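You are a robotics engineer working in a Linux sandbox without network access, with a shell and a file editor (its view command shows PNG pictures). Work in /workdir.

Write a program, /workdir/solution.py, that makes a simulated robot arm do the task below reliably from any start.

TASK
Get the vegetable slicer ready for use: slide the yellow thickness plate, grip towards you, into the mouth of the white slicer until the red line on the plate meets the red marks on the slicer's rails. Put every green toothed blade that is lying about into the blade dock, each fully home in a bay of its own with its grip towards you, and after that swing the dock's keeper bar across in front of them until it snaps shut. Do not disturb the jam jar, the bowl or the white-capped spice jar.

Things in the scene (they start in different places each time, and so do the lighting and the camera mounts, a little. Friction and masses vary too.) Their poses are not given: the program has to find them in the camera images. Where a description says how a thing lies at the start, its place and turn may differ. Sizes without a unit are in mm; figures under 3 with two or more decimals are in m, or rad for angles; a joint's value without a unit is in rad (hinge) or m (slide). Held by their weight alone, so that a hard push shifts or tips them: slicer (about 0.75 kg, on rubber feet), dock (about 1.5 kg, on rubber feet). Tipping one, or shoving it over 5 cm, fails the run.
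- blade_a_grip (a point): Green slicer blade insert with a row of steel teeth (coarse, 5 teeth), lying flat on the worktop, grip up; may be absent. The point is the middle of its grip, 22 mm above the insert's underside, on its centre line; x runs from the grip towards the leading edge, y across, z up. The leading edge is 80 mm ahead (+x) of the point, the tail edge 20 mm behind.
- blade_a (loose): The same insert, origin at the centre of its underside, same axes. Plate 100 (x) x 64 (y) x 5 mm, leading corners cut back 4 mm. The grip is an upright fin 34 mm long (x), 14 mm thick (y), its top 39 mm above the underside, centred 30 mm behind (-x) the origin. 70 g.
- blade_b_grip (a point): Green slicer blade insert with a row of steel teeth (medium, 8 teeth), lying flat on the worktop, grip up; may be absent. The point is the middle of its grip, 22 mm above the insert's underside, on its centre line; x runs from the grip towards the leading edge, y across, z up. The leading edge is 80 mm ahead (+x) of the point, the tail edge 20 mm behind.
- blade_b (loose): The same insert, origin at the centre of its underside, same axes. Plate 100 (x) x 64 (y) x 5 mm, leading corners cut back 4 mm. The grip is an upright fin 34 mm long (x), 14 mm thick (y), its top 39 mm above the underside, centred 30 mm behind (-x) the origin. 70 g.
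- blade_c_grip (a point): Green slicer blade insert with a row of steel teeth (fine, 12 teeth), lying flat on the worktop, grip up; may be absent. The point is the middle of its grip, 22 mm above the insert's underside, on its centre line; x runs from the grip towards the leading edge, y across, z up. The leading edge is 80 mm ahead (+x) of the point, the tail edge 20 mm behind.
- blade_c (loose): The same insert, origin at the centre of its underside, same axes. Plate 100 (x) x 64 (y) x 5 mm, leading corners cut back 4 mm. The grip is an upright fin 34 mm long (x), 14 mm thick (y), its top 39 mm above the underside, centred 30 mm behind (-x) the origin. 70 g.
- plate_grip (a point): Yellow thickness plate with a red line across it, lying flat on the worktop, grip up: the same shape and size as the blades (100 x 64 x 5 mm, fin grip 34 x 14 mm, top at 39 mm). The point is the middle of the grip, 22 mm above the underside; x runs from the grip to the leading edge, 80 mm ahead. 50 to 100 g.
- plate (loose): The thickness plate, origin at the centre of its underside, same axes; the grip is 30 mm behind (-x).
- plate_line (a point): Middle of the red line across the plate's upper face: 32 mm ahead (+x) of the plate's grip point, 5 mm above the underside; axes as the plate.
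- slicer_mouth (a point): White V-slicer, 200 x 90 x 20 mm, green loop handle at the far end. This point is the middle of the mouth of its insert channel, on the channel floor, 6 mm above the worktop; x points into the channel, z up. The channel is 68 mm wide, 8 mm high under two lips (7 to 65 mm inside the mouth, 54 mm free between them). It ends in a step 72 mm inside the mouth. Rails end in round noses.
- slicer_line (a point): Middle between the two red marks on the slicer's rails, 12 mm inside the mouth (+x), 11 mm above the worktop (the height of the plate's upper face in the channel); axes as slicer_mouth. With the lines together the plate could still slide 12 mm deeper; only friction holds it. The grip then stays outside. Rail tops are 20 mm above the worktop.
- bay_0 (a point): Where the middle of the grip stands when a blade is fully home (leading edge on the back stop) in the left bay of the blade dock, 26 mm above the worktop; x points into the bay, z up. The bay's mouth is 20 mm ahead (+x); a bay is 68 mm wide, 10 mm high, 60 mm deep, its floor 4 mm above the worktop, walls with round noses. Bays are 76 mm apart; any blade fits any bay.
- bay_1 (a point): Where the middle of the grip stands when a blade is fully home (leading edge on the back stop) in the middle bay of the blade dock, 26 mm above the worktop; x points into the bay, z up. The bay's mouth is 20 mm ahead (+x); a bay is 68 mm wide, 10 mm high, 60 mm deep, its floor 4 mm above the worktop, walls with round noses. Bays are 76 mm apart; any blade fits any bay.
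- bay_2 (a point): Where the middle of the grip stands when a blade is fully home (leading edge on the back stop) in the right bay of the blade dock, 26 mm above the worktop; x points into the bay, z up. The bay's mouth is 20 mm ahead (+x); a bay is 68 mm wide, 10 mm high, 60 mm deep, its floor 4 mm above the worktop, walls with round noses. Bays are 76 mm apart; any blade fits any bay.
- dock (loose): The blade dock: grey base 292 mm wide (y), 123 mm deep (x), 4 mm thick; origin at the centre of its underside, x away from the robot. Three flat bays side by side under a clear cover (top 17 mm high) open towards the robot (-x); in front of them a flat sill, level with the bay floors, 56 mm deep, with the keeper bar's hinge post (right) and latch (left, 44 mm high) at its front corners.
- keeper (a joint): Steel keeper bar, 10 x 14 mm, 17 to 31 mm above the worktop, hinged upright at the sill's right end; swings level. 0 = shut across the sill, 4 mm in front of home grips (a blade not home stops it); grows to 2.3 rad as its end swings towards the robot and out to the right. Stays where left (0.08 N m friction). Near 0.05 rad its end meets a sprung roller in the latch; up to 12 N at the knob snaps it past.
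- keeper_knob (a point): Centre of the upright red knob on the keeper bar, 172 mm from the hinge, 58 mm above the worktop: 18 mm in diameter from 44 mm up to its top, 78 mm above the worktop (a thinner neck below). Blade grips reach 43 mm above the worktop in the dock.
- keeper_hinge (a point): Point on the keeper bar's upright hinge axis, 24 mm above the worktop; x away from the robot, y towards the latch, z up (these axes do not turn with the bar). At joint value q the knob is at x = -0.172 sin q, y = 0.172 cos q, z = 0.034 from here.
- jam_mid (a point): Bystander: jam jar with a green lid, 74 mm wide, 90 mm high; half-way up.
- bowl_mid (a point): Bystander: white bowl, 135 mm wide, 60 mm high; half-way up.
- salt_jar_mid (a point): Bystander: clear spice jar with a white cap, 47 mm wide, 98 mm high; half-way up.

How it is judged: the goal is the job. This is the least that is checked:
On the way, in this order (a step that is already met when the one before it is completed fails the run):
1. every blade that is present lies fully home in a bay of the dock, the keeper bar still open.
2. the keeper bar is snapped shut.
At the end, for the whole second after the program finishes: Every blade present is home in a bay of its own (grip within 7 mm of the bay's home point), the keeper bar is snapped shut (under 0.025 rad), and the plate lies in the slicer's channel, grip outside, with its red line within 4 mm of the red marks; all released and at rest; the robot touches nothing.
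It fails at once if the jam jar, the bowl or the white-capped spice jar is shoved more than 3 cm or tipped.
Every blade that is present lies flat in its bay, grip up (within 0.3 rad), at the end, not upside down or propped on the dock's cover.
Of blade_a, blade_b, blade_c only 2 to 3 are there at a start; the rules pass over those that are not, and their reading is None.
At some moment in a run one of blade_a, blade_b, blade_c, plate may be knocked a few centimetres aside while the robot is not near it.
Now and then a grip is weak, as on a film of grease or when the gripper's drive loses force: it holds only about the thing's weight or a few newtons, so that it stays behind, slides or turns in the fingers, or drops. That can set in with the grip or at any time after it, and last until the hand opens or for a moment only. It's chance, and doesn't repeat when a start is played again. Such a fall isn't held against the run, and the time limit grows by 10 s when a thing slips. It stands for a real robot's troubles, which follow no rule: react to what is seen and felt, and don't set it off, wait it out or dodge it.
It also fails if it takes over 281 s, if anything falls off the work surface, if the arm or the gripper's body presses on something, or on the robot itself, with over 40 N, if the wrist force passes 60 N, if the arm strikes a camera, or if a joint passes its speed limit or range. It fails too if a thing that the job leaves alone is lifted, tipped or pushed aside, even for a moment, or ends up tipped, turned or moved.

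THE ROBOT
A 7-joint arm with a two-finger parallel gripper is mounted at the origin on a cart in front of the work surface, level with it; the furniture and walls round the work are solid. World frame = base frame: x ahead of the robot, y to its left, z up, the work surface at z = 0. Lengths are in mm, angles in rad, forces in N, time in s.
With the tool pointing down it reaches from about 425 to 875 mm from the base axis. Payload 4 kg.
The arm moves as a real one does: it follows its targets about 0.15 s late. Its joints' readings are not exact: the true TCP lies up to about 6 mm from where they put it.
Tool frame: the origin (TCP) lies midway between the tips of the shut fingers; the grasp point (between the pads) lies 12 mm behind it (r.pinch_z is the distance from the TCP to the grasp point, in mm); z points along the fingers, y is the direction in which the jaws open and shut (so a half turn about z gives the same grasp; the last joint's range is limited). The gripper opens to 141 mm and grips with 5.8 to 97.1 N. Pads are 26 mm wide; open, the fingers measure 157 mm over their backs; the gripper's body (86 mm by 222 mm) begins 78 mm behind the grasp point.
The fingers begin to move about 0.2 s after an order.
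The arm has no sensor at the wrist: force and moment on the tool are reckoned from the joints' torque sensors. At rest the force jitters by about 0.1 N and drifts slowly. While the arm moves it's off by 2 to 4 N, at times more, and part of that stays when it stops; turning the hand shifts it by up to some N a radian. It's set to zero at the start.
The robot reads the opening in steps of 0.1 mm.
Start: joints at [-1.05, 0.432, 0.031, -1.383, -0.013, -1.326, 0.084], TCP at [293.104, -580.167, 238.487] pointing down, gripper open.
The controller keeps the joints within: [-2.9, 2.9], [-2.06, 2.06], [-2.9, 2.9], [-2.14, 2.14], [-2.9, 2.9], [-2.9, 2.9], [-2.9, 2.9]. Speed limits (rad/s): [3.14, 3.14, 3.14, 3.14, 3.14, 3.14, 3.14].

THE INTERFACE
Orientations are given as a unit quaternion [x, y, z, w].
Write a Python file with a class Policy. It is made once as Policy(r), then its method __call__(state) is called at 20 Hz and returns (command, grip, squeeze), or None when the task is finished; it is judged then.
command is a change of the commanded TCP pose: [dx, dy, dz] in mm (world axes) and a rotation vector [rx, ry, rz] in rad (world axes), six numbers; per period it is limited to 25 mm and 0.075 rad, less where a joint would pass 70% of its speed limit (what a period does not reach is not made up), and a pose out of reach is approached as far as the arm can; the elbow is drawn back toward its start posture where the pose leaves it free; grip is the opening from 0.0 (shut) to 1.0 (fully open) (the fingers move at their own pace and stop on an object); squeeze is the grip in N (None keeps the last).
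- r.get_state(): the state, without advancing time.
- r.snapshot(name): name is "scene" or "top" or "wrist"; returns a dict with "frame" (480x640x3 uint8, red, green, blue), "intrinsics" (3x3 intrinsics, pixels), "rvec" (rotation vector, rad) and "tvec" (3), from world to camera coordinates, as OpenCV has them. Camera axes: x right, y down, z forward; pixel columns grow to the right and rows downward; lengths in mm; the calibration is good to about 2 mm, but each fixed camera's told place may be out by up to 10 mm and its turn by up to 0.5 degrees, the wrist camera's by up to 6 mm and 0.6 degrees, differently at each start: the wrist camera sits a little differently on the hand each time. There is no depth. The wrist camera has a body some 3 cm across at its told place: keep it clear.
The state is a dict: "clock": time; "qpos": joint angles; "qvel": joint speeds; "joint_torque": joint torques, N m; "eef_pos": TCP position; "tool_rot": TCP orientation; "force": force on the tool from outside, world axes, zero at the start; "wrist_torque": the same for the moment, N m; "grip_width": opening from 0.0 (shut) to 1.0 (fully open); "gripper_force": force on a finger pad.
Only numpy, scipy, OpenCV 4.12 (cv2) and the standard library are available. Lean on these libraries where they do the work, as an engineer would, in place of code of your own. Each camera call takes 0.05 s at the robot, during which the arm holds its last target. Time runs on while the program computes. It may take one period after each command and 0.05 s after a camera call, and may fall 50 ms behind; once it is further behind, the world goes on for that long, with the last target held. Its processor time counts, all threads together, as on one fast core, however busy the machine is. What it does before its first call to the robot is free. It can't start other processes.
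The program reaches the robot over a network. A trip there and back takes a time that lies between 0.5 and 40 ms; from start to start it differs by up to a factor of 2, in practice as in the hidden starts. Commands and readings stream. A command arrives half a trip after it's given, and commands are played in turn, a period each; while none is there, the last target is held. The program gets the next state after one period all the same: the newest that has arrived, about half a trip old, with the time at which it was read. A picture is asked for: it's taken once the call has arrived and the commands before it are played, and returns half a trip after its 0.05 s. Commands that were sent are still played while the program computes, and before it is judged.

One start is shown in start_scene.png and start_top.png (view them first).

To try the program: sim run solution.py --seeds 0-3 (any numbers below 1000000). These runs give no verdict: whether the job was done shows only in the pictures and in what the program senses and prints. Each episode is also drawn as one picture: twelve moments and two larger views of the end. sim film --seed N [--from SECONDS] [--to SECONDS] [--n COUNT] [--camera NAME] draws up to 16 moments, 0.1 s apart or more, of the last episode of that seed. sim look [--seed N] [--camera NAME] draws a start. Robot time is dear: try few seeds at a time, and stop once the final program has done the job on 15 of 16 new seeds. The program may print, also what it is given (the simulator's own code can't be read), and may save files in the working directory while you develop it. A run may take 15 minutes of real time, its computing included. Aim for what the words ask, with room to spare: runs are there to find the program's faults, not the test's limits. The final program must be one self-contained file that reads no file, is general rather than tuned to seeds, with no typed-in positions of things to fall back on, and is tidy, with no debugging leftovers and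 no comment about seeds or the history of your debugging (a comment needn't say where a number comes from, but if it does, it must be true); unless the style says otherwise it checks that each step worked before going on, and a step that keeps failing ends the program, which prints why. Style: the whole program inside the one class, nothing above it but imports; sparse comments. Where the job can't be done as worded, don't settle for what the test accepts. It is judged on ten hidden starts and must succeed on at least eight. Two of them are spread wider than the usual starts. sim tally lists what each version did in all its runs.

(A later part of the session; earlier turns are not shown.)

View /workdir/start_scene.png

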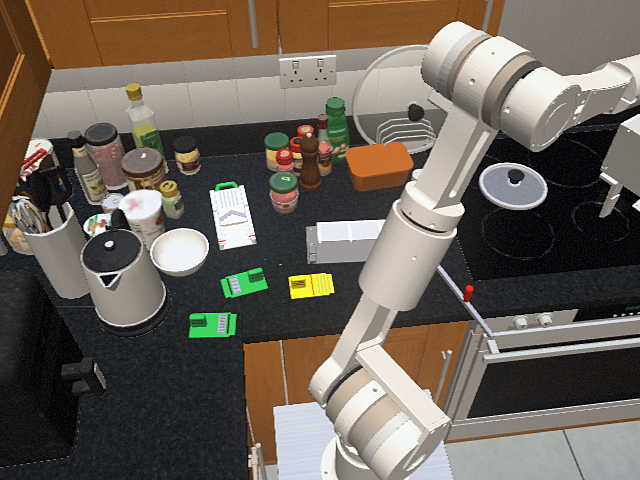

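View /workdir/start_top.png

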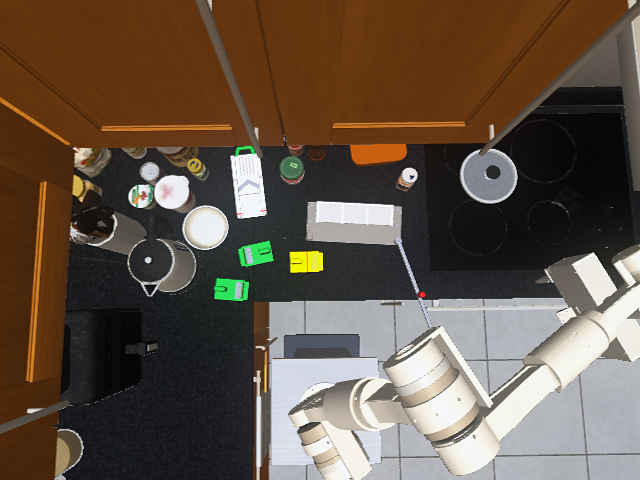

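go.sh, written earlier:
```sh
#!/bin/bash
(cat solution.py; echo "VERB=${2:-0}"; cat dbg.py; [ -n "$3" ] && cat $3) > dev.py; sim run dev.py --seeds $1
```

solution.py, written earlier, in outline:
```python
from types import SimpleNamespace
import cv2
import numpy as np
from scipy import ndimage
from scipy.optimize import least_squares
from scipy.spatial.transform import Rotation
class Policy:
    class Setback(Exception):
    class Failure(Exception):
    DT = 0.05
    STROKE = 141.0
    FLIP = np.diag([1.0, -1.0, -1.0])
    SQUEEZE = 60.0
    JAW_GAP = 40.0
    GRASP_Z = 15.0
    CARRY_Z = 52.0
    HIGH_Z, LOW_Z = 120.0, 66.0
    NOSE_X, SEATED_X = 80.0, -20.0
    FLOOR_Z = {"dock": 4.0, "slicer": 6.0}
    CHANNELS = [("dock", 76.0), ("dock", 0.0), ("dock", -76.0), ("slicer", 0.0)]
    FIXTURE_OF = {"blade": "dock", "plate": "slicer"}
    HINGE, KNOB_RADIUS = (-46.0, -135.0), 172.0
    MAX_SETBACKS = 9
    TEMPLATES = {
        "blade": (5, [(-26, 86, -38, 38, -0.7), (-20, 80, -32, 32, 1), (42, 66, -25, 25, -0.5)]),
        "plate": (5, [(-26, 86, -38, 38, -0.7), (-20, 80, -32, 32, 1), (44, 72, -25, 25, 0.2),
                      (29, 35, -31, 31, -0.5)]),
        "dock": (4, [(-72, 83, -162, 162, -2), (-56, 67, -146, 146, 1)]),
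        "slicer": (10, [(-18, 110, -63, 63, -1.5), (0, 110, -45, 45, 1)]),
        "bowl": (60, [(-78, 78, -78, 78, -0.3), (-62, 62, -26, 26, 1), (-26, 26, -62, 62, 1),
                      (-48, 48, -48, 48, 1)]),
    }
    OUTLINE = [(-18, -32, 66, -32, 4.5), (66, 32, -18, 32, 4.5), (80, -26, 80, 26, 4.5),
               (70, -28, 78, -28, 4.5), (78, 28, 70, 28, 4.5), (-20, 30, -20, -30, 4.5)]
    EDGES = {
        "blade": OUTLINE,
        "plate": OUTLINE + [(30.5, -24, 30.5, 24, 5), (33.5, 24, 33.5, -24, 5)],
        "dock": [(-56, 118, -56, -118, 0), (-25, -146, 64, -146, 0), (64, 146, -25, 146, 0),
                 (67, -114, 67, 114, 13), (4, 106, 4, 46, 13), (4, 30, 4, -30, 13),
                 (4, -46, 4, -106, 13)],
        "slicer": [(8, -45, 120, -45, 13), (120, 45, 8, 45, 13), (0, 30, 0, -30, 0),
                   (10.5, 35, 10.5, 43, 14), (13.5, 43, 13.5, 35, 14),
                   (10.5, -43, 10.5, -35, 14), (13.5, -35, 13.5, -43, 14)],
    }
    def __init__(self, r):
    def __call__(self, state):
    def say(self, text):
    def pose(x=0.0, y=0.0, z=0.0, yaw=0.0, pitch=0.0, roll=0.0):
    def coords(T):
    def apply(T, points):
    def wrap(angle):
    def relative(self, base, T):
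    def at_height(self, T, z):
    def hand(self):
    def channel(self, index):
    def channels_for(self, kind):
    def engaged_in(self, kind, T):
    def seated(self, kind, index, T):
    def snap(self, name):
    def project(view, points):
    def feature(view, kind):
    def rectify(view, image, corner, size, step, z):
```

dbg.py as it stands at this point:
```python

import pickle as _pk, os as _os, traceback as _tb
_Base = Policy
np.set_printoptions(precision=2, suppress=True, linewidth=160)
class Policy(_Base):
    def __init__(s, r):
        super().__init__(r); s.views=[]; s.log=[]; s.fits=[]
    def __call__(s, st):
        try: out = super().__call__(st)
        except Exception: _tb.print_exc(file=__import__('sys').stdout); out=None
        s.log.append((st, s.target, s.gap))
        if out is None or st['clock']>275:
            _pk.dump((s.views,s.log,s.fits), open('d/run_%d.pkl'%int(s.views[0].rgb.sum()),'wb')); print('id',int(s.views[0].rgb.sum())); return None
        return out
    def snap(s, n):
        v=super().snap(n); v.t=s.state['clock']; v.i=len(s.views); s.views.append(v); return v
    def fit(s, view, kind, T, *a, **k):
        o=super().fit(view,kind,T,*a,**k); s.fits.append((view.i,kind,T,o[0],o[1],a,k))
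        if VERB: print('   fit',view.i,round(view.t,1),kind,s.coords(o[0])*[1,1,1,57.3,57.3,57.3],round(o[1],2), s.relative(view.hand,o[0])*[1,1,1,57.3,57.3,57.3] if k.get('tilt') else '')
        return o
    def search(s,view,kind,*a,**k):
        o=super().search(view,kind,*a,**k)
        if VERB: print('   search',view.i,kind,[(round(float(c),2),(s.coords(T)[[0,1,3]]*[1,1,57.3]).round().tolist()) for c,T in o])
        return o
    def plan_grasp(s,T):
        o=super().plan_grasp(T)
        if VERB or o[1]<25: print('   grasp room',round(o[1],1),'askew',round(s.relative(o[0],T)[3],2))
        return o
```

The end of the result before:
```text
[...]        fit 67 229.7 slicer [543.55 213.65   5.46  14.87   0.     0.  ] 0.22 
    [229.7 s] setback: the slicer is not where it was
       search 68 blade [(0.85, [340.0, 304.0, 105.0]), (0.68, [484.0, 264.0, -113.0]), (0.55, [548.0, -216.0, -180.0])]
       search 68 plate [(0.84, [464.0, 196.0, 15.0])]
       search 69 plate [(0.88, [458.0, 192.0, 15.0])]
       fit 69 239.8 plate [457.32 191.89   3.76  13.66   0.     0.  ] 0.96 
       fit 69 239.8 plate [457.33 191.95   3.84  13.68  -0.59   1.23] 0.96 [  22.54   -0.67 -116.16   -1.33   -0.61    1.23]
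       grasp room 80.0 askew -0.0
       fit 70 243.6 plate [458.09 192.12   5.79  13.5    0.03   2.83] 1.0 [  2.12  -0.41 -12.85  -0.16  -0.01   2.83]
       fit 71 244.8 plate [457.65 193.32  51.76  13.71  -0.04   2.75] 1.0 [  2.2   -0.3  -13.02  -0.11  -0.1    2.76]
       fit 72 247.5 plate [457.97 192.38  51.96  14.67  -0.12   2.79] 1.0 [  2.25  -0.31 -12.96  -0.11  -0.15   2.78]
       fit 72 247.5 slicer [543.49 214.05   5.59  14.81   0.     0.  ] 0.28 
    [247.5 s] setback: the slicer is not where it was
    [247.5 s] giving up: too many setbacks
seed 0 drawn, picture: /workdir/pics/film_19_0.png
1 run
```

```bash
cd /workdir; rm d/run_*; python3 - <<'E'
s=open('dbg.py').read()
s=s.replace("if out is None or st['clock']>275:\n","if out is None or st['clock']>TMAX:\n            rid=int(s.views[0].rgb.sum())\n            for v in s.views: v.rgb=cv2.imencode('.jpg',v.rgb,[1,98,cv2.IMWRITE_JPEG_SAMPLING_FACTOR,cv2.IMWRITE_JPEG_SAMPLING_FACTOR_444])[1]\n").replace("%int(s.views[0].rgb.sum())","%rid").replace("print('id',int(s.views[0].rgb.sum()))","print('id',rid)").replace("_Base = Policy","_Base = Policy; TMAX=280")
open('dbg.py','w').write(s)
E
cat > lib.py <<'E'
import pickle,glob,os,numpy as np,cv2
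from solution import *
np.set_printoptions(precision=2,suppress=True,linewidth=170)
p=Policy(None)
def load(i=None):
    f=f'd/run_{i}.pkl' if i else max(glob.glob('d/run_*'),key=os.path.getmtime)
    V,L,F=pickle.load(open(f,'rb'))
    for v in V: v.rgb=cv2.imdecode(v.rgb,1)
    return V,L,F
def draw(v,items,k=1):
    im=cv2.resize(v.rgb[...,::-1],None,fx=k,fy=k,interpolation=cv2.INTER_CUBIC)
    for kind,T in items:
        for x0,y0,x1,y1,z in p.EDGES[kind]:
            a,b=((p.project(v,p.apply(T,[(x0,y0,z),(x1,y1,z)]))+.5)*k-.5).round().astype(int).tolist();cv2.line(im,a,b,(255,0,255),1)
    cv2.putText(im,f'{v.i} {v.t:.1f}',(5,20),0,.7,(0,255,255),2);return im
def sheet(V,F,ids,n=3):
    ims=[draw(V[i],[(f[1],f[3]) for f in F if f[0]==i]) for i in ids]
    while len(ims)%n: ims.append(0*ims[0])
    cv2.imwrite('m.png',np.vstack([np.hstack(ims[i:i+n]) for i in range(0,len(ims),n)]))
D=[1,1,1,57.3,57.3,57.3]
E
echo "TMAX=44" > x.py; ./go.sh 0 0 x.py; python3 -c "
from lib import *
V,L,F=load();sheet(V,F,[1,2,4,6,7,8,9,11,13])
for st,T,g in L[:600:3]:
    p.state=st
    if 11<st['clock']<25: print(round(st['clock'],2),T[:3,3],st['eef_pos']-T[:3,3],st['force'],round(st['grip_width']*141,1),round(st['gripper_force'],1))
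"
```

View /workdir/m.png

```text
seed 0: ran (45.35 s, 1.0 s of it while the program computed)
  peaks (forces smoothed over 0.04 s; joint_speed as a share of its limit): {'wrist_N': 14.35, 'joint_speed': 0.6}
  printed:
    [ 23.7 s] jam
    [ 27.7 s] blade is in, -0.4 mm from its mark
    [ 43.8 s] blade is in, -0.3 mm from its mark
    id 78868420
seed 0 drawn, picture: /workdir/pics/film_20_0.png
1 run
Traceback (most recent call last):
  File "<string>", line 3, in <module>
    V,L,F=load();sheet(V,F,[1,2,4,6,7,8,9,11,13])
                 ~~~~~^^^^^^^^^^^^^^^^^^^^^^^^^^^
  File "/workdir/lib.py", line 17, in sheet
    ims=[draw(V[i],[(f[1],f[3]) for f in F if f[0]==i]) for i in ids]
              ~^^^
IndexError: list index out of range
```

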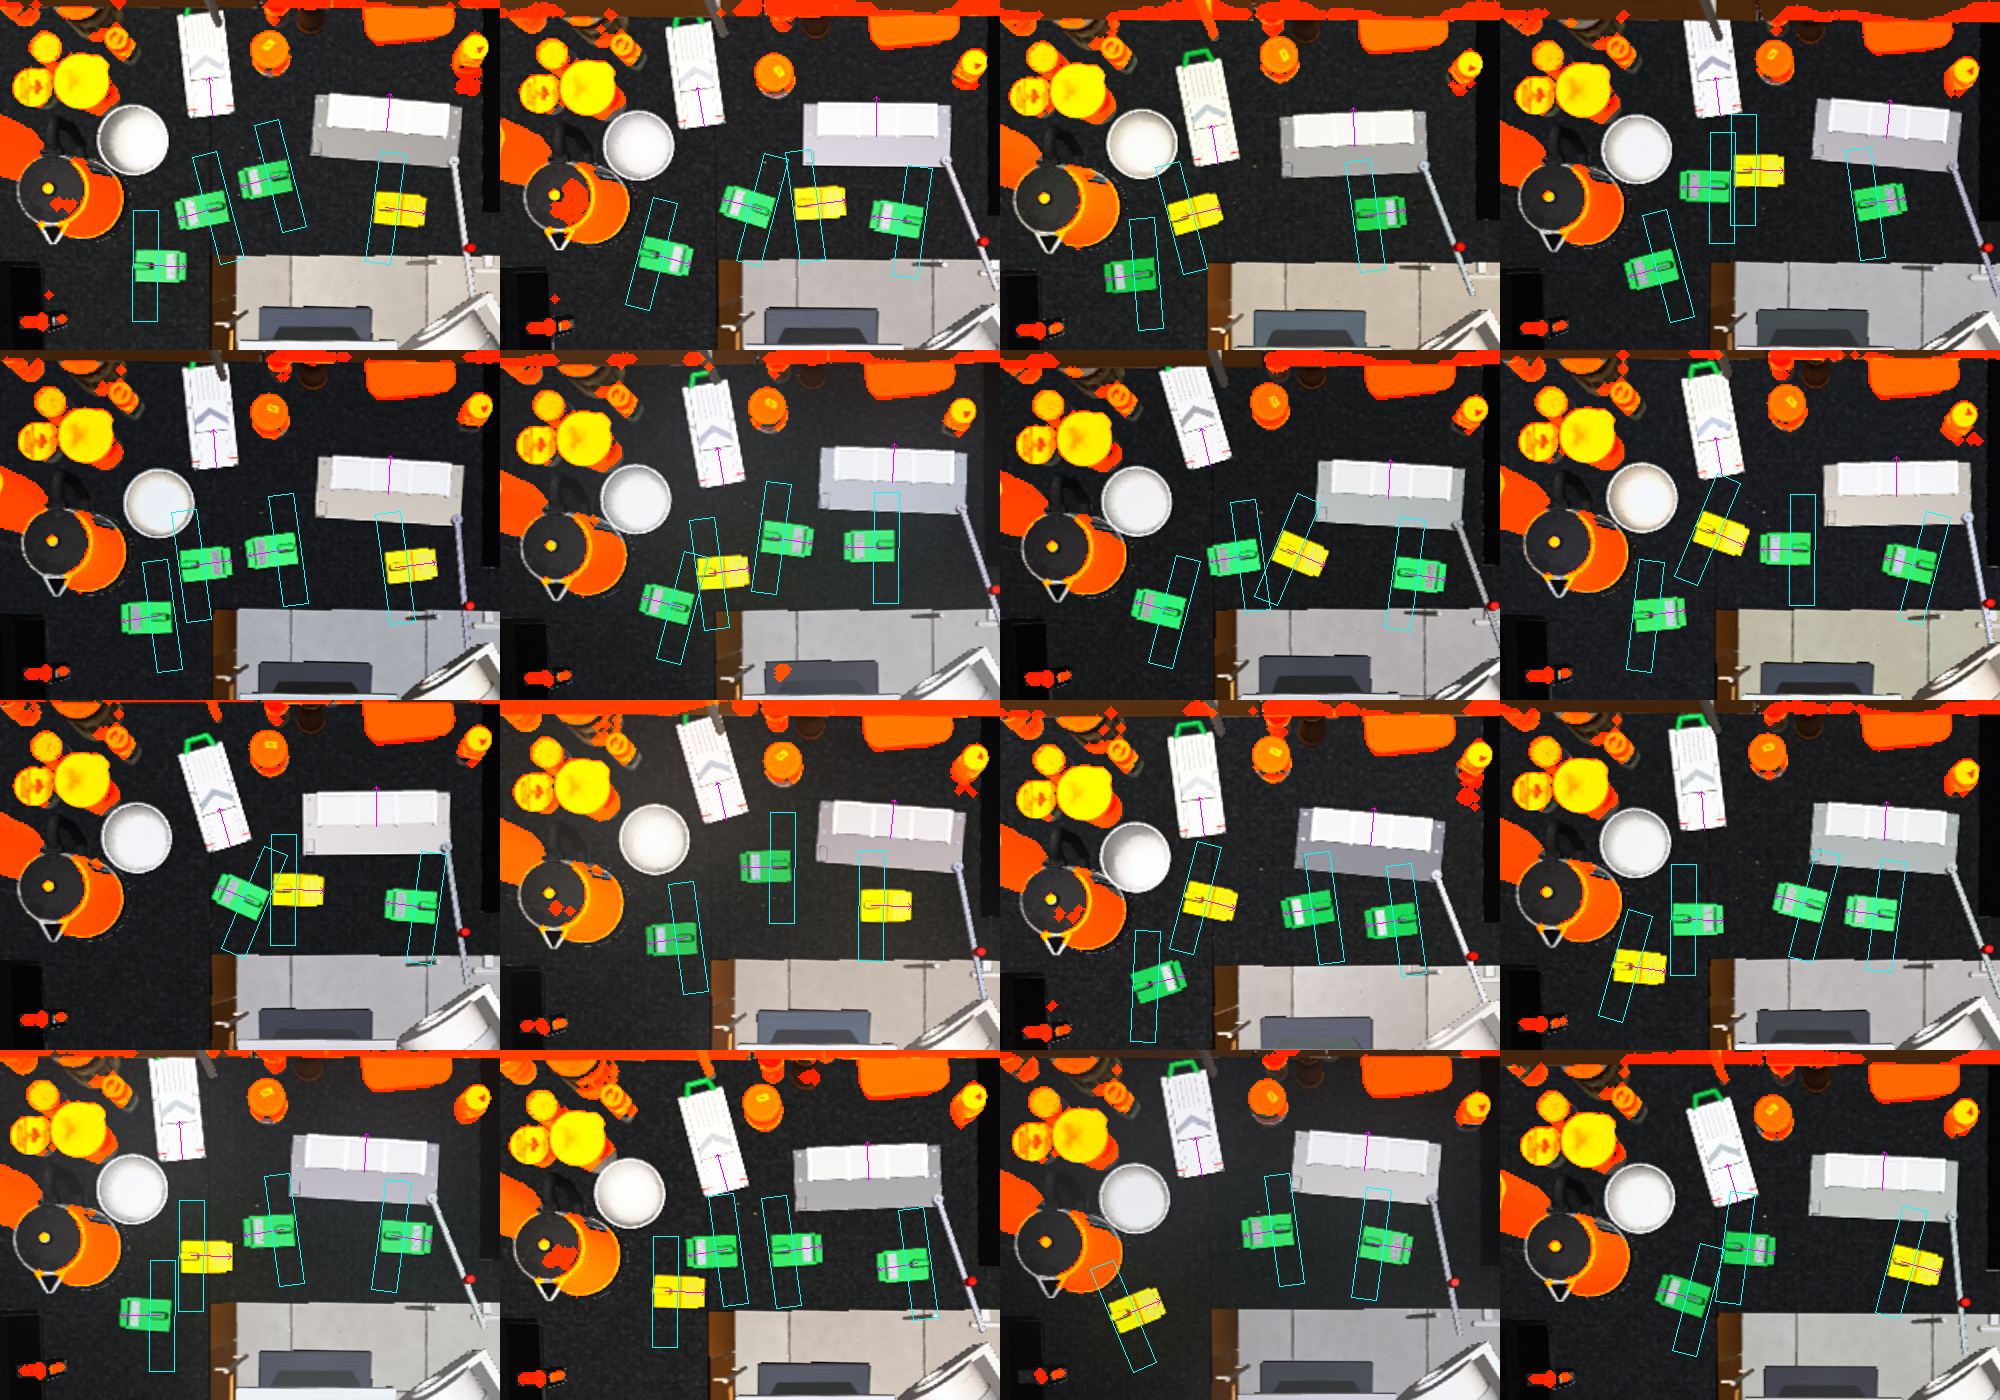

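```bash
cd /workdir; python3 -c "
from lib import *
V,L,F=load();sheet(V,F,[1,2,4,6,7,8,9,10,12])
for st,T,g in L[:600:2]:
    p.state=st
    if 16<st['clock']<25: print(round(st['clock'],2),T[:3,3],st['eef_pos']-T[:3,3],st['force'],round(st['grip_width']*141,1),round(st['gripper_force'],1))
"
```

View /workdir/m.png

```text
16.07 [ 461.97 -206.95   68.71] [0.18 2.   0.5 ] [-5.68 -0.03 -1.74] 13.8 60.0
16.17 [ 461.97 -206.95   68.71] [0.21 1.66 0.18] [-5.88  0.12 -1.79] 13.8 60.0
16.27 [ 462.07 -205.79   68.62] [-0. -0.  0.] [-5.9  -0.23 -0.79] 13.8 60.0
16.37 [ 462.02 -206.37   68.66] [-0.01  0.23 -0.31] [-6.88 -0.29 -0.68] 13.8 60.0
16.47 [ 461.97 -206.95   68.71] [ 0.19  0.39 -0.6 ] [-5.81 -0.21 -1.19] 13.8 60.0
16.57 [ 461.97 -206.95   68.71] [ 0.6  -0.54 -0.78] [-5.06  0.43 -1.72] 13.8 60.0
16.67 [ 461.97 -206.95   68.71] [ 1.07 -1.24 -0.47] [-5.76  0.63 -2.19] 13.8 60.0
16.77 [ 463.39 -208.4    68.75] [ 0. -0.  0.] [-5.94  0.41 -2.69] 13.8 60.0
16.87 [ 462.68 -207.67   68.73] [ 0.32 -0.53  0.11] [-5.43  0.25 -2.48] 13.8 60.0
16.97 [ 461.97 -206.95   68.71] [ 0.61 -0.96  0.18] [-5.42 -0.98 -2.75] 13.8 60.0
17.07 [ 461.97 -206.95   68.71] [-0.18 -0.22  0.17] [-4.85 -0.43 -1.39] 13.8 60.0
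17.17 [ 461.97 -206.95   68.71] [-0.7   0.29  0.17] [-5.08 -0.75 -1.36] 13.8 60.0
17.27 [ 461.97 -206.95   68.71] [-0.95  0.49  0.16] [-4.96 -0.99 -1.9 ] 13.8 60.0
17.43 [ 461.9  -207.15   66.16] [-1.06  0.81  2.66] [-4.99 -1.55 -1.77] 13.8 60.0
17.53 [ 461.68 -207.74   58.74] [-0.61  1.27  9.68] [-5.48 -2.36 -2.72] 13.8 60.0
17.63 [ 461.44 -208.38   50.77] [ 0.06  1.15 15.8 ] [-6.44 -1.37 -2.73] 13.8 60.0
17.73 [ 461.21 -209.02   42.8 ] [ 0.18  1.36 17.53] [-6.37  0.11 -1.37] 13.8 60.0
17.83 [ 460.97 -209.66   34.83] [-0.13  1.64 17.27] [-5.74  0.42 -1.17] 13.8 60.0
17.93 [ 460.76 -210.23   27.7 ] [-0.38  1.66 15.91] [-4.02 -1.09 -0.36] 13.8 60.0
18.03 [ 460.69 -210.41   25.46] [-0.73  1.26  9.93] [-3.38 -1.01  0.45] 13.8 60.0
18.13 [ 460.69 -210.41   25.46] [-1.33  0.67  3.65] [-4.02  0.03 -1.97] 13.8 60.0
18.23 [ 460.69 -210.41   25.46] [-1.75 -0.46  1.06] [-5.96 -1.57 -2.12] 13.8 60.0
18.33 [ 460.69 -210.41   25.46] [-2.05 -1.67  0.43] [-4.7  -2.46 -2.49] 13.8 60.0
18.43 [ 458.51 -212.52   25.74] [0. 0. 0.] [-5.09 -2.43 -1.22] 13.8 60.0
18.53 [ 459.6  -211.47   25.6 ] [-0.82 -0.37  0.1 ] [-4.51 -2.37 -0.44] 13.8 60.0
18.63 [ 460.69 -210.41   25.46] [-1.55 -0.58  0.1 ] [-5.22 -2.3  -1.83] 13.8 60.0
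18.73 [ 460.69 -210.41   25.46] [-0.8   1.42 -0.39] [-6.51 -1.47 -2.67] 13.8 60.0
18.83 [ 460.69 -210.41   25.46] [-0.11  3.17 -0.72] [-5.87 -1.32 -2.21] 13.8 60.0
18.93 [ 461.12 -205.96   24.64] [0. 0. 0.] [-4.21 -2.79 -2.13] 13.8 60.0
19.03 [ 460.91 -208.19   25.05] [ 0.61  3.12 -0.43] [-4.21 -3.02 -2.23] 13.8 60.0
19.13 [ 460.69 -210.41   25.46] [ 1.12  5.82 -0.83] [-3.92 -1.95 -2.32] 13.8 60.0
19.23 [ 460.69 -210.41   25.46] [ 1.37  3.24 -0.33] [-4.82 -0.09 -1.91] 13.8 60.0
19.33 [ 460.69 -210.41   25.46] [1.3  0.72 0.04] [-6.28 -0.86 -2.75] 13.8 60.0
19.43 [ 460.69 -210.41   25.46] [ 0.81 -1.28  0.22] [-5.39 -0.45 -2.91] 13.8 60.0
19.64 [ 461.01 -210.71   24.26] [-0.24 -3.09  1.7 ] [-3.5   1.17 -1.32] 13.8 60.0
19.74 [ 461.86 -211.53   21.01] [-1.04 -2.26  4.83] [-3.66  1.   -0.82] 13.8 60.0
19.84 [ 462.18 -211.83   19.8 ] [-1.38 -2.27  4.6 ] [-4.5   0.37 -1.26] 13.8 60.0
19.94 [ 462.18 -211.83   19.8 ] [-0.7  -2.72  2.49] [-4.9  -0.01 -0.85] 13.8 60.0
20.04 [ 462.18 -211.83   19.8 ] [-0.16 -2.67  1.29] [-5.17  0.58 -0.31] 13.8 60.0
20.14 [ 462.18 -211.83   19.8 ] [ 0.23 -2.36  0.9 ] [-5.09  0.81 -0.56] 13.8 60.0
20.24 [ 462.18 -211.83   19.8 ] [ 0.5  -2.06  0.78] [-5.11  0.19 -0.85] 13.8 60.0
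20.34 [ 462.67 -213.54   20.45] [ 0.13 -0.22  0.09] [-5.   -0.29 -0.81] 13.8 60.0
20.44 [ 462.26 -212.1    19.9 ] [ 0.61 -1.58  0.61] [-4.73 -0.41 -1.01] 13.8 60.0
20.54 [ 462.18 -211.83   19.8 ] [ 0.92 -1.53  0.65] [-4.35 -0.67 -1.13] 13.8 60.0
20.64 [ 462.18 -211.83   19.8 ] [ 1.21 -1.1   0.57] [-3.93 -0.72 -1.71] 13.8 60.0
20.74 [ 462.18 -211.83   19.8 ] [ 1.33 -0.94  0.54] [-4.11 -0.44 -1.47] 13.8 60.0
20.84 [ 463.35 -212.61   20.25] [ 0.2  -0.11  0.07] [-4.12 -0.59 -1.27] 13.8 60.0
20.94 [ 462.37 -211.96   19.87] [ 0.88 -0.66  0.3 ] [-4.31 -0.42 -1.97] 13.8 60.0
21.04 [ 462.18 -211.83   19.8 ] [ 0.24 -0.16 -0.09] [-4.34 -0.82 -1.5 ] 13.8 60.0
21.14 [ 462.18 -211.83   19.8 ] [-0.52  0.53 -0.51] [-4.65 -1.05 -0.17] 13.8 60.0
21.24 [ 462.18 -211.83   19.8 ] [-0.57  0.67 -0.57] [-4.84 -1.48  1.25] 13.8 60.0
21.34 [ 462.35 -211.85   19.8 ] [-0.75  0.77 -0.6 ] [-4.93 -1.27  1.81] 13.8 60.0
21.44 [ 464.04 -212.02   19.8 ] [-2.45  0.95 -0.63] [-5.03 -1.13  2.37] 13.8 60.0
21.54 [ 466.53 -212.28   19.8 ] [-4.93  1.22 -0.63] [-5.07 -1.32  2.19] 13.8 60.0
21.64 [ 469.02 -212.54   19.8 ] [-7.32  1.53 -0.71] [-6.85 -0.1   5.4 ] 13.8 60.0
21.74 [ 471.5 -212.8   19.8] [-7.94  1.64 -0.66] [-6.62  0.68  5.26] 13.8 60.0
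21.84 [ 473.99 -213.06   19.8 ] [-7.95  1.7  -0.63] [-7.07  0.76  5.9 ] 13.8 60.0
21.94 [ 476.48 -213.32   19.8 ] [-7.89  1.8  -0.6 ] [-7.34  0.01  6.61] 13.8 60.0
22.04 [ 478.96 -213.58   19.8 ] [-7.84  1.9  -0.57] [-8.15  0.01  6.18] 13.8 60.0
22.14 [ 481.45 -213.84   19.8 ] [-7.73  2.09 -0.54] [-7.67 -0.88  5.56] 13.8 60.0
22.24 [ 483.94 -214.09   19.8 ] [-7.58  2.37 -0.51] [-8.56 -0.11  5.75] 13.8 60.0
22.34 [ 486.42 -214.35   19.8 ] [-7.52  2.53 -0.48] [-7.75 -0.4   5.88] 13.8 60.0
22.44 [ 488.91 -214.61   19.8 ] [-7.5   2.59 -0.46] [-7.42  0.09  6.55] 13.8 60.0
22.54 [ 491.4  -214.87   19.8 ] [-7.5   2.6  -0.43] [-7.41 -0.59  6.47] 13.8 60.0
22.64 [ 493.88 -215.13   19.78] [-7.51  2.59 -0.39] [-8.19 -1.33  5.96] 13.8 60.0
22.74 [ 496.37 -215.39   19.74] [-7.58  2.56 -0.32] [-7.51 -1.28  5.89] 13.8 60.0
22.84 [ 498.86 -215.65   19.7 ] [-7.62  2.5  -0.26] [-8.08  0.23  7.96] 13.8 60.0
22.94 [ 501.34 -215.91   19.65] [-7.63  2.44 -0.2 ] [-7.89 -0.32  8.05] 13.8 60.0
23.04 [ 503.83 -216.17   19.61] [-7.64  2.37 -0.14] [-8.52 -2.64  8.95] 13.8 60.0
23.14 [ 506.31 -216.42   19.57] [-7.66  2.31 -0.08] [-7.83 -2.07  8.33] 13.8 60.0
23.24 [ 508.8  -216.68   19.52] [-7.74  2.17 -0.03] [-9.79 -0.49  9.62] 13.8 60.0
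23.34 [ 511.29 -216.94   19.48] [-7.82  2.    0.02] [-8.63 -0.22  8.69] 13.8 60.0
23.44 [ 513.77 -217.2    19.44] [-7.86  1.87  0.07] [-9.11 -0.2   9.4 ] 13.8 60.0
23.54 [ 516.26 -217.46   19.4 ] [-8.    1.72  0.12] [-8.58 -0.47 10.18] 13.8 60.0
23.64 [ 518.74 -217.72   19.35] [-8.23  1.54  0.15] [-9.57 -2.29 10.25] 13.8 60.0
23.74 [ 511.64 -216.38   19.5 ] [ 1.18 -0.18 -0.  ] [-9.36 -1.7  10.4 ] 13.8 60.0
23.84 [ 511.64 -216.38   19.5 ] [ 1.67 -0.25 -0.05] [-7.91 -1.89 13.01] 13.8 60.0
23.94 [ 511.64 -216.38   19.5 ] [ 1.64 -0.22 -0.03] [-6.3  -2.4  12.31] 13.8 60.0
24.04 [ 511.64 -216.38   19.5 ] [ 1.63 -0.21 -0.03] [-6.35 -2.63 12.07] 13.8 60.0
24.14 [ 511.64 -216.38   19.5 ] [ 1.62 -0.24 -0.03] [-6.23 -2.87 12.  ] 14.0 20.0
24.24 [ 511.64 -216.38   19.5 ] [ 1.62 -0.23 -0.03] [-6.08 -3.01 12.06] 14.0 20.0
24.34 [ 511.64 -216.38   19.5 ] [-1.25  3.02 -2.2 ] [-3.78 -3.88 -1.74] 21.7 0.0
24.44 [ 511.64 -216.38   19.5 ] [-1.43  4.27 -2.83] [-5.31 -3.21  0.52] 35.0 0.0
24.54 [ 511.64 -216.38   19.5 ] [-0.84  4.72 -2.33] [-6.   -1.45 -0.37] 39.4 0.0
24.64 [ 511.64 -216.38   19.5 ] [-0.6   4.17 -1.7 ] [-6.4  -0.85  0.09] 40.0 0.0
24.74 [ 511.64 -216.38   19.5 ] [-1.03  2.54 -1.19] [-7.6  -0.39 -0.45] 40.0 0.0
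24.84 [ 511.64 -216.38   20.31] [-1.35  1.38 -1.71] [-6.3  -0.09 -0.71] 40.0 0.0
24.94 [ 511.64 -216.38   24.95] [-1.61  0.57 -6.06] [-6.55  0.08 -1.3 ] 40.0 0.0
```

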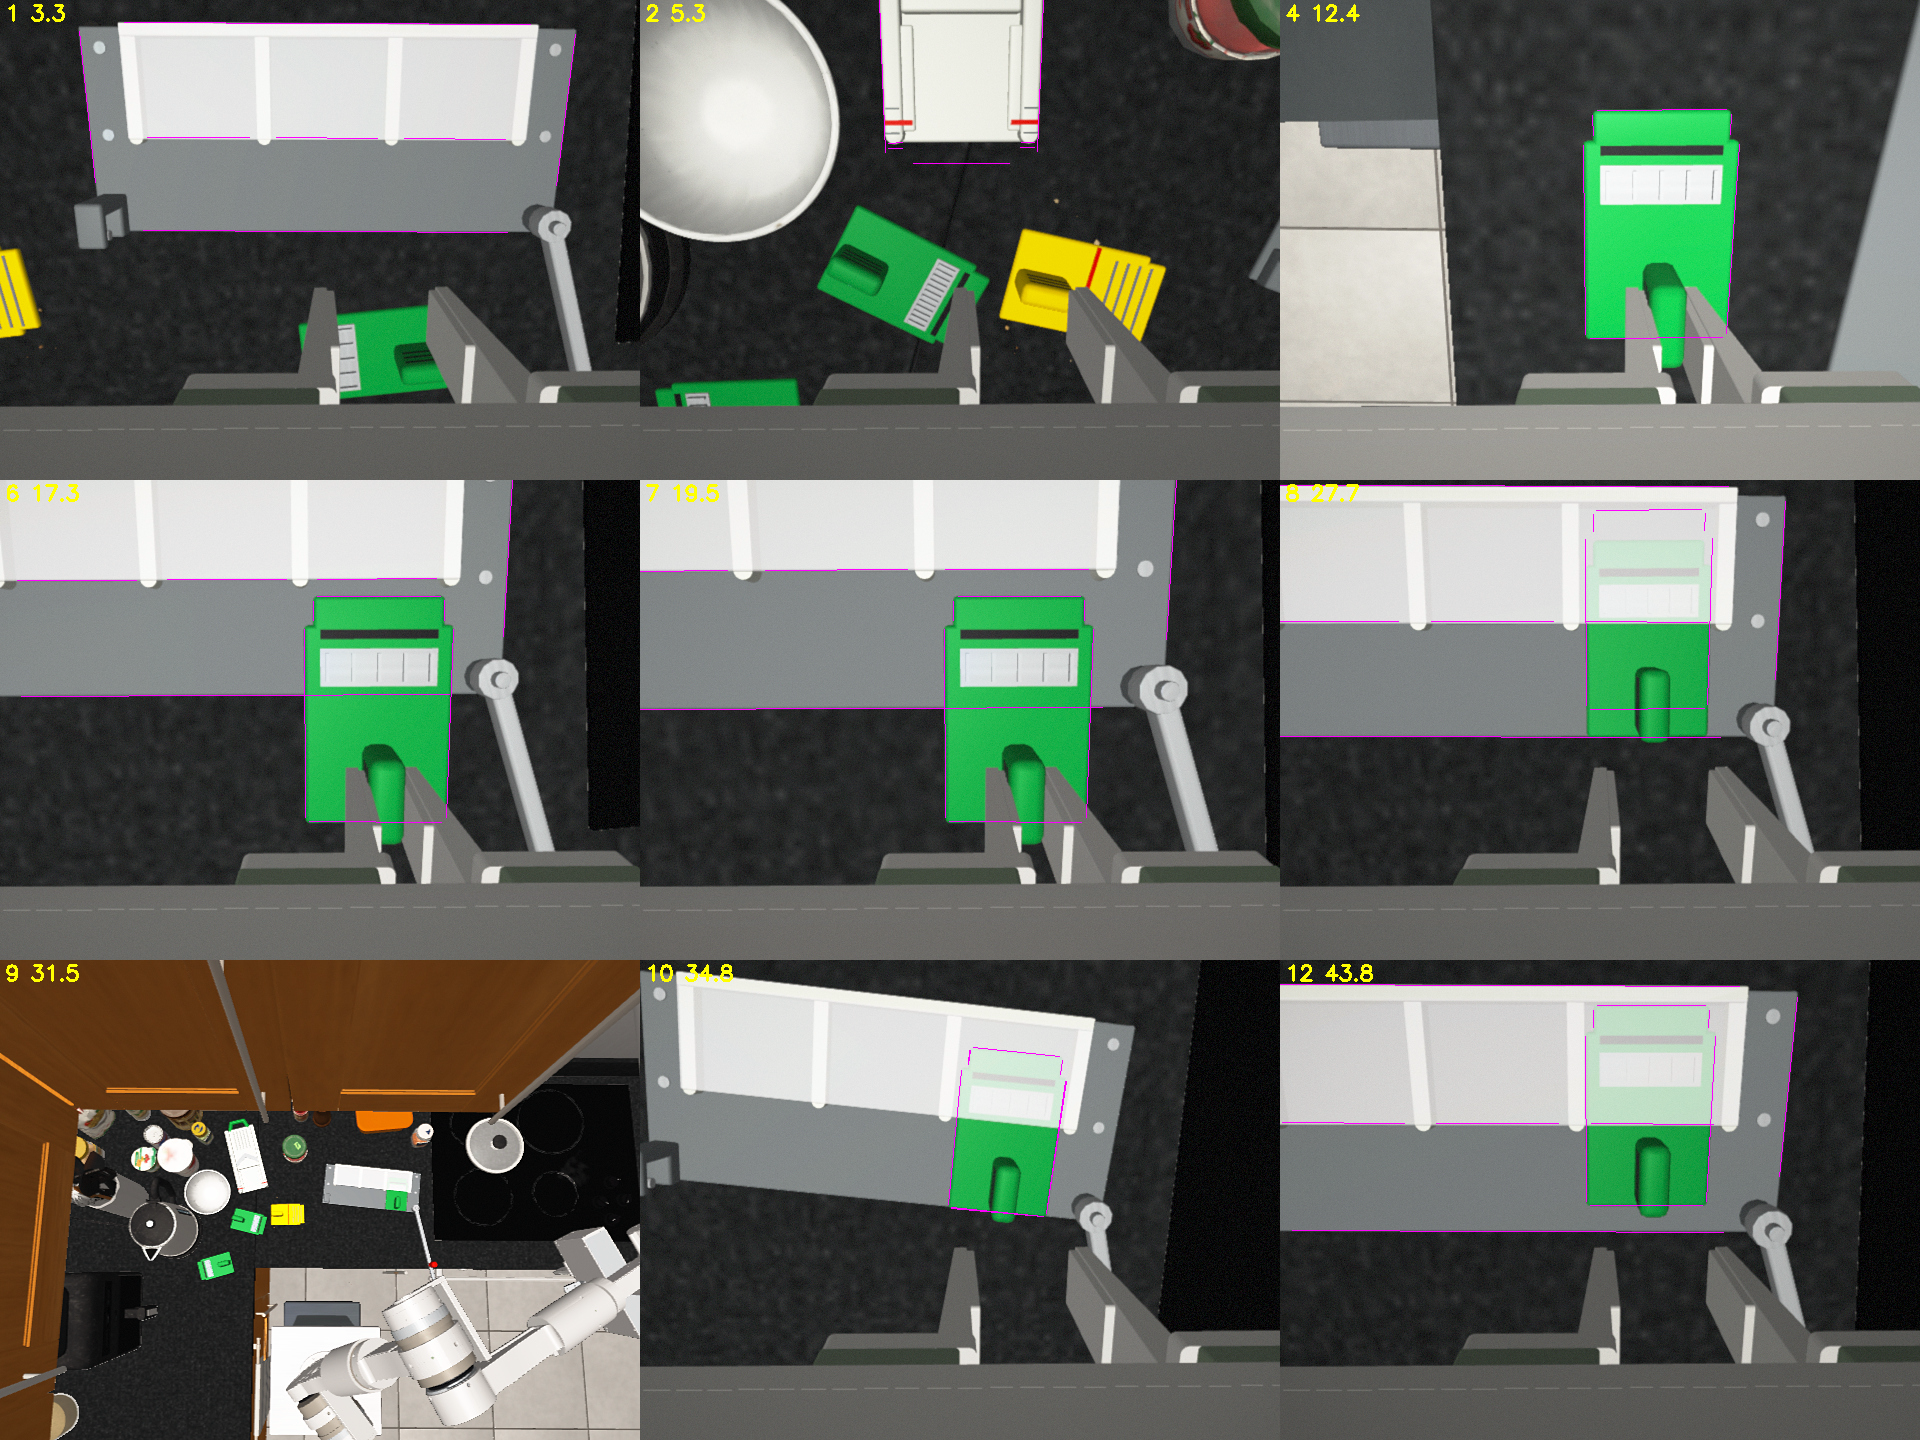

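```bash
cd /workdir; cat > reach.py <<'E'
import numpy as np
from scipy.spatial.transform import Rotation as R
from scipy.optimize import least_squares
ax=np.array([[0,0,1],[0,1,0],[0,0,1],[0,-1,0],[0,0,1],[0,-1,0],[0,0,1]])
off=np.array([[0,0,121.39],[0,36.265,121.39],[0,36.265,256.585],[0,-33.87,256.585],[0,-33.87,221.96],[0,-26.325,221.96],[0,-26.325,180.875],[0,0,180.875]])
def w(q):
    r=R.identity();p=np.zeros(3)
    for i in range(7):
        p=p+r.apply(off[i]); r=r*R.from_rotvec(q[i]*ax[i])
    return p+r.apply(off[7]),r
for q3 in(0,-.4,-.8,.4):
  o=[]
  for z in(15,53,70,120):
    def f(x):
        p,r=w([0,x[0],q3,-2.14,x[1],x[2],0]);return np.r_[p[2]-z,100*r.apply([0,0,1])[:2]]
    x=least_squares(f,[.2,0,-.8]).x;o.append(round(np.hypot(*w([0,x[0],q3,-2.14,x[1],x[2],0])[0][:2])))
  print(q3,o)
E
python3 reach.py
cat > cal.py <<'E'
from lib import *
V,L,F=load()
# edge offsets per model edge, per view, with the pose fitted from the base outline only
full=list(p.EDGES['dock'])
def mk(c,st):
    R=cv2.Rodrigues(np.asarray(c["rvec"], float))[0];t=np.ravel(c['tvec']);p.state=st
    return SimpleNamespace(rgb=c['frame'],P=c['intrinsics']@np.c_[R,t],eye=-R.T@t,hand=p.hand(),gap=40)
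W=[mk(c,st) for n,c,st in pickle.load(open('d/e0.pkl','rb'))[1] if n=='wrist']
def off(v,kind,T,e):
    x0,y0,x1,y1,z=e;l=np.hypot(x1-x0,y1-y0);n=np.array([(y0-y1)/l,(x1-x0)/l,0]);P=np.linspace((x0,y0,z),(x1,y1,z),30)
    P=P[p.unobstructed(v,p.apply(T,P),None)]
    if len(P)<5: return np.nan
    s=np.arange(-3,3.01,.1);uv=p.project(v,p.apply(T,P[:,None]+s[:,None]*n)).astype('f4')
    pr=np.median(cv2.remap(p.feature(v,kind),uv,None,cv2.INTER_LINEAR),0);g=np.gradient(pr).clip(0)**2;return (g*s).sum()/g.sum()
T0=F[0][3]
ex=[(8,-118,56,-118,13),(56,118,8,118,13)]
for v in [V[1],V[6],V[7],V[8],V[10],W[1],W[2],W[3],W[9]]:
    p.EDGES['dock']=full;T,sh=p.fit(v,'dock',T0);print(p.coords(T)*D,round(sh,2),p.relative(T,p.pose(*v.eye))[:3].round(),np.array([off(v,'dock',T,e) for e in full+ex]))
for v in [V[2],W[7],W[6]]:
    T,sh=p.fit(v,'slicer',p.pose(556,218,6,.25));print(p.coords(T)*D,round(sh,2),p.relative(T,p.pose(*v.eye))[:3].round(),np.array([off(v,'slicer',T,e) for e in p.EDGES['slicer']]))
# hinge cap centre
A=[];b=[]
for v,uv in[(V[1],(555,227)),(V[6],(500,199)),(V[7],(526,210)),(V[8],(492,246)),(W[1],(288,131)),(W[2],(615,244))]:
    T,_=p.fit(v,'dock',T0);Ti=np.linalg.inv(T);o=p.apply(Ti,v.eye);d=Ti[:3,:3]@np.linalg.solve(v.P[:,:3],[*uv,1]);d/=np.linalg.norm(d);M=np.eye(3)-np.outer(d,d);A.append(M);b.append(M@o)
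print(np.linalg.lstsq(np.vstack(A),np.hstack(b),rcond=None)[:2])
E
python3 cal.py
```

```text
0 [446, 433, 426, 400]
-0.4 [411, 401, 395, 371]
-0.8 [377, 370, 366, 347]
0.4 [481, 465, 458, 430]
[ 557.79 -141.13    3.87   -6.01    0.      0.  ] 0.78 [ 17.   4. 313.] [ 0.01  0.   -0.01 -0.01 -0.98 -0.94 -0.81 -0.32  0.29]
[ 556.51 -144.53    0.41   -5.94    0.      0.  ] 0.84 [-28. -47. 271.] [ 0.02  0.01   nan   nan -0.01 -0.05 -0.04  0.08   nan]
[ 556.24 -144.8     1.06   -5.94    0.      0.  ] 0.85 [-30. -52. 228.] [ 0.02 -0.02   nan   nan  0.01 -0.02 -0.05  0.12   nan]
[ 556.94 -142.64    4.74   -6.      0.      0.  ] 0.66 [ -9. -53. 262.] [ 0.13 -0.01   nan -0.16 -0.89 -0.86 -0.77 -0.3    nan]
[ 557.58 -141.96    4.55   -6.02    0.      0.  ] 0.68 [ 29. -45. 312.] [ 0.26  0.04 -0.03 -0.03 -0.95 -0.82 -0.84 -0.33  0.18]
[ 558.96 -140.67    5.57   -5.96    0.      0.  ] 0.77 [ -43. -160.  391.] [ 0.07 -0.02   nan -0.11 -0.91 -0.96 -1.04 -0.38   nan]
[ 557.87 -141.12    2.8    -5.97    0.      0.  ] 0.77 [ 16.  67. 343.] [-0.01  0.14  0.07 -0.1  -0.95 -0.95 -0.89 -0.26  0.26]
[ 557.41 -142.07    3.4    -5.97    0.      0.  ] 0.72 [ 34.  71. 272.] [ 0.43   nan -0.02 -0.03 -0.89 -0.82 -0.74   nan  0.23]
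[ 557.77 -144.23    4.55   -5.87    0.      0.  ] 0.96 [-99.  76. 299.] [ 0.02  0.09  0.1  -0.23 -0.64 -0.75 -0.84 -0.11  0.1 ]
[556.04 218.56   5.66  14.55   0.     0.  ] 0.99 [ 16.   1. 311.] [ 0.01 -0.    0.04  0.07 -0.38 -0.07 -0.42]
[556.17 218.09   5.5   14.53   0.     0.  ] 0.96 [ 68.  18. 270.] [ 0.02  0.01  0.1   0.58 -0.74  0.35 -0.55]
[556.95 217.32  10.63  14.61   0.     0.  ] 0.99 [-76.  74. 266.] [-0.    1.08 -0.   -0.53  0.34 -0.42  0.2 ]
(array([ -46.11, -135.  ,   28.39]), array([1.6]))
```

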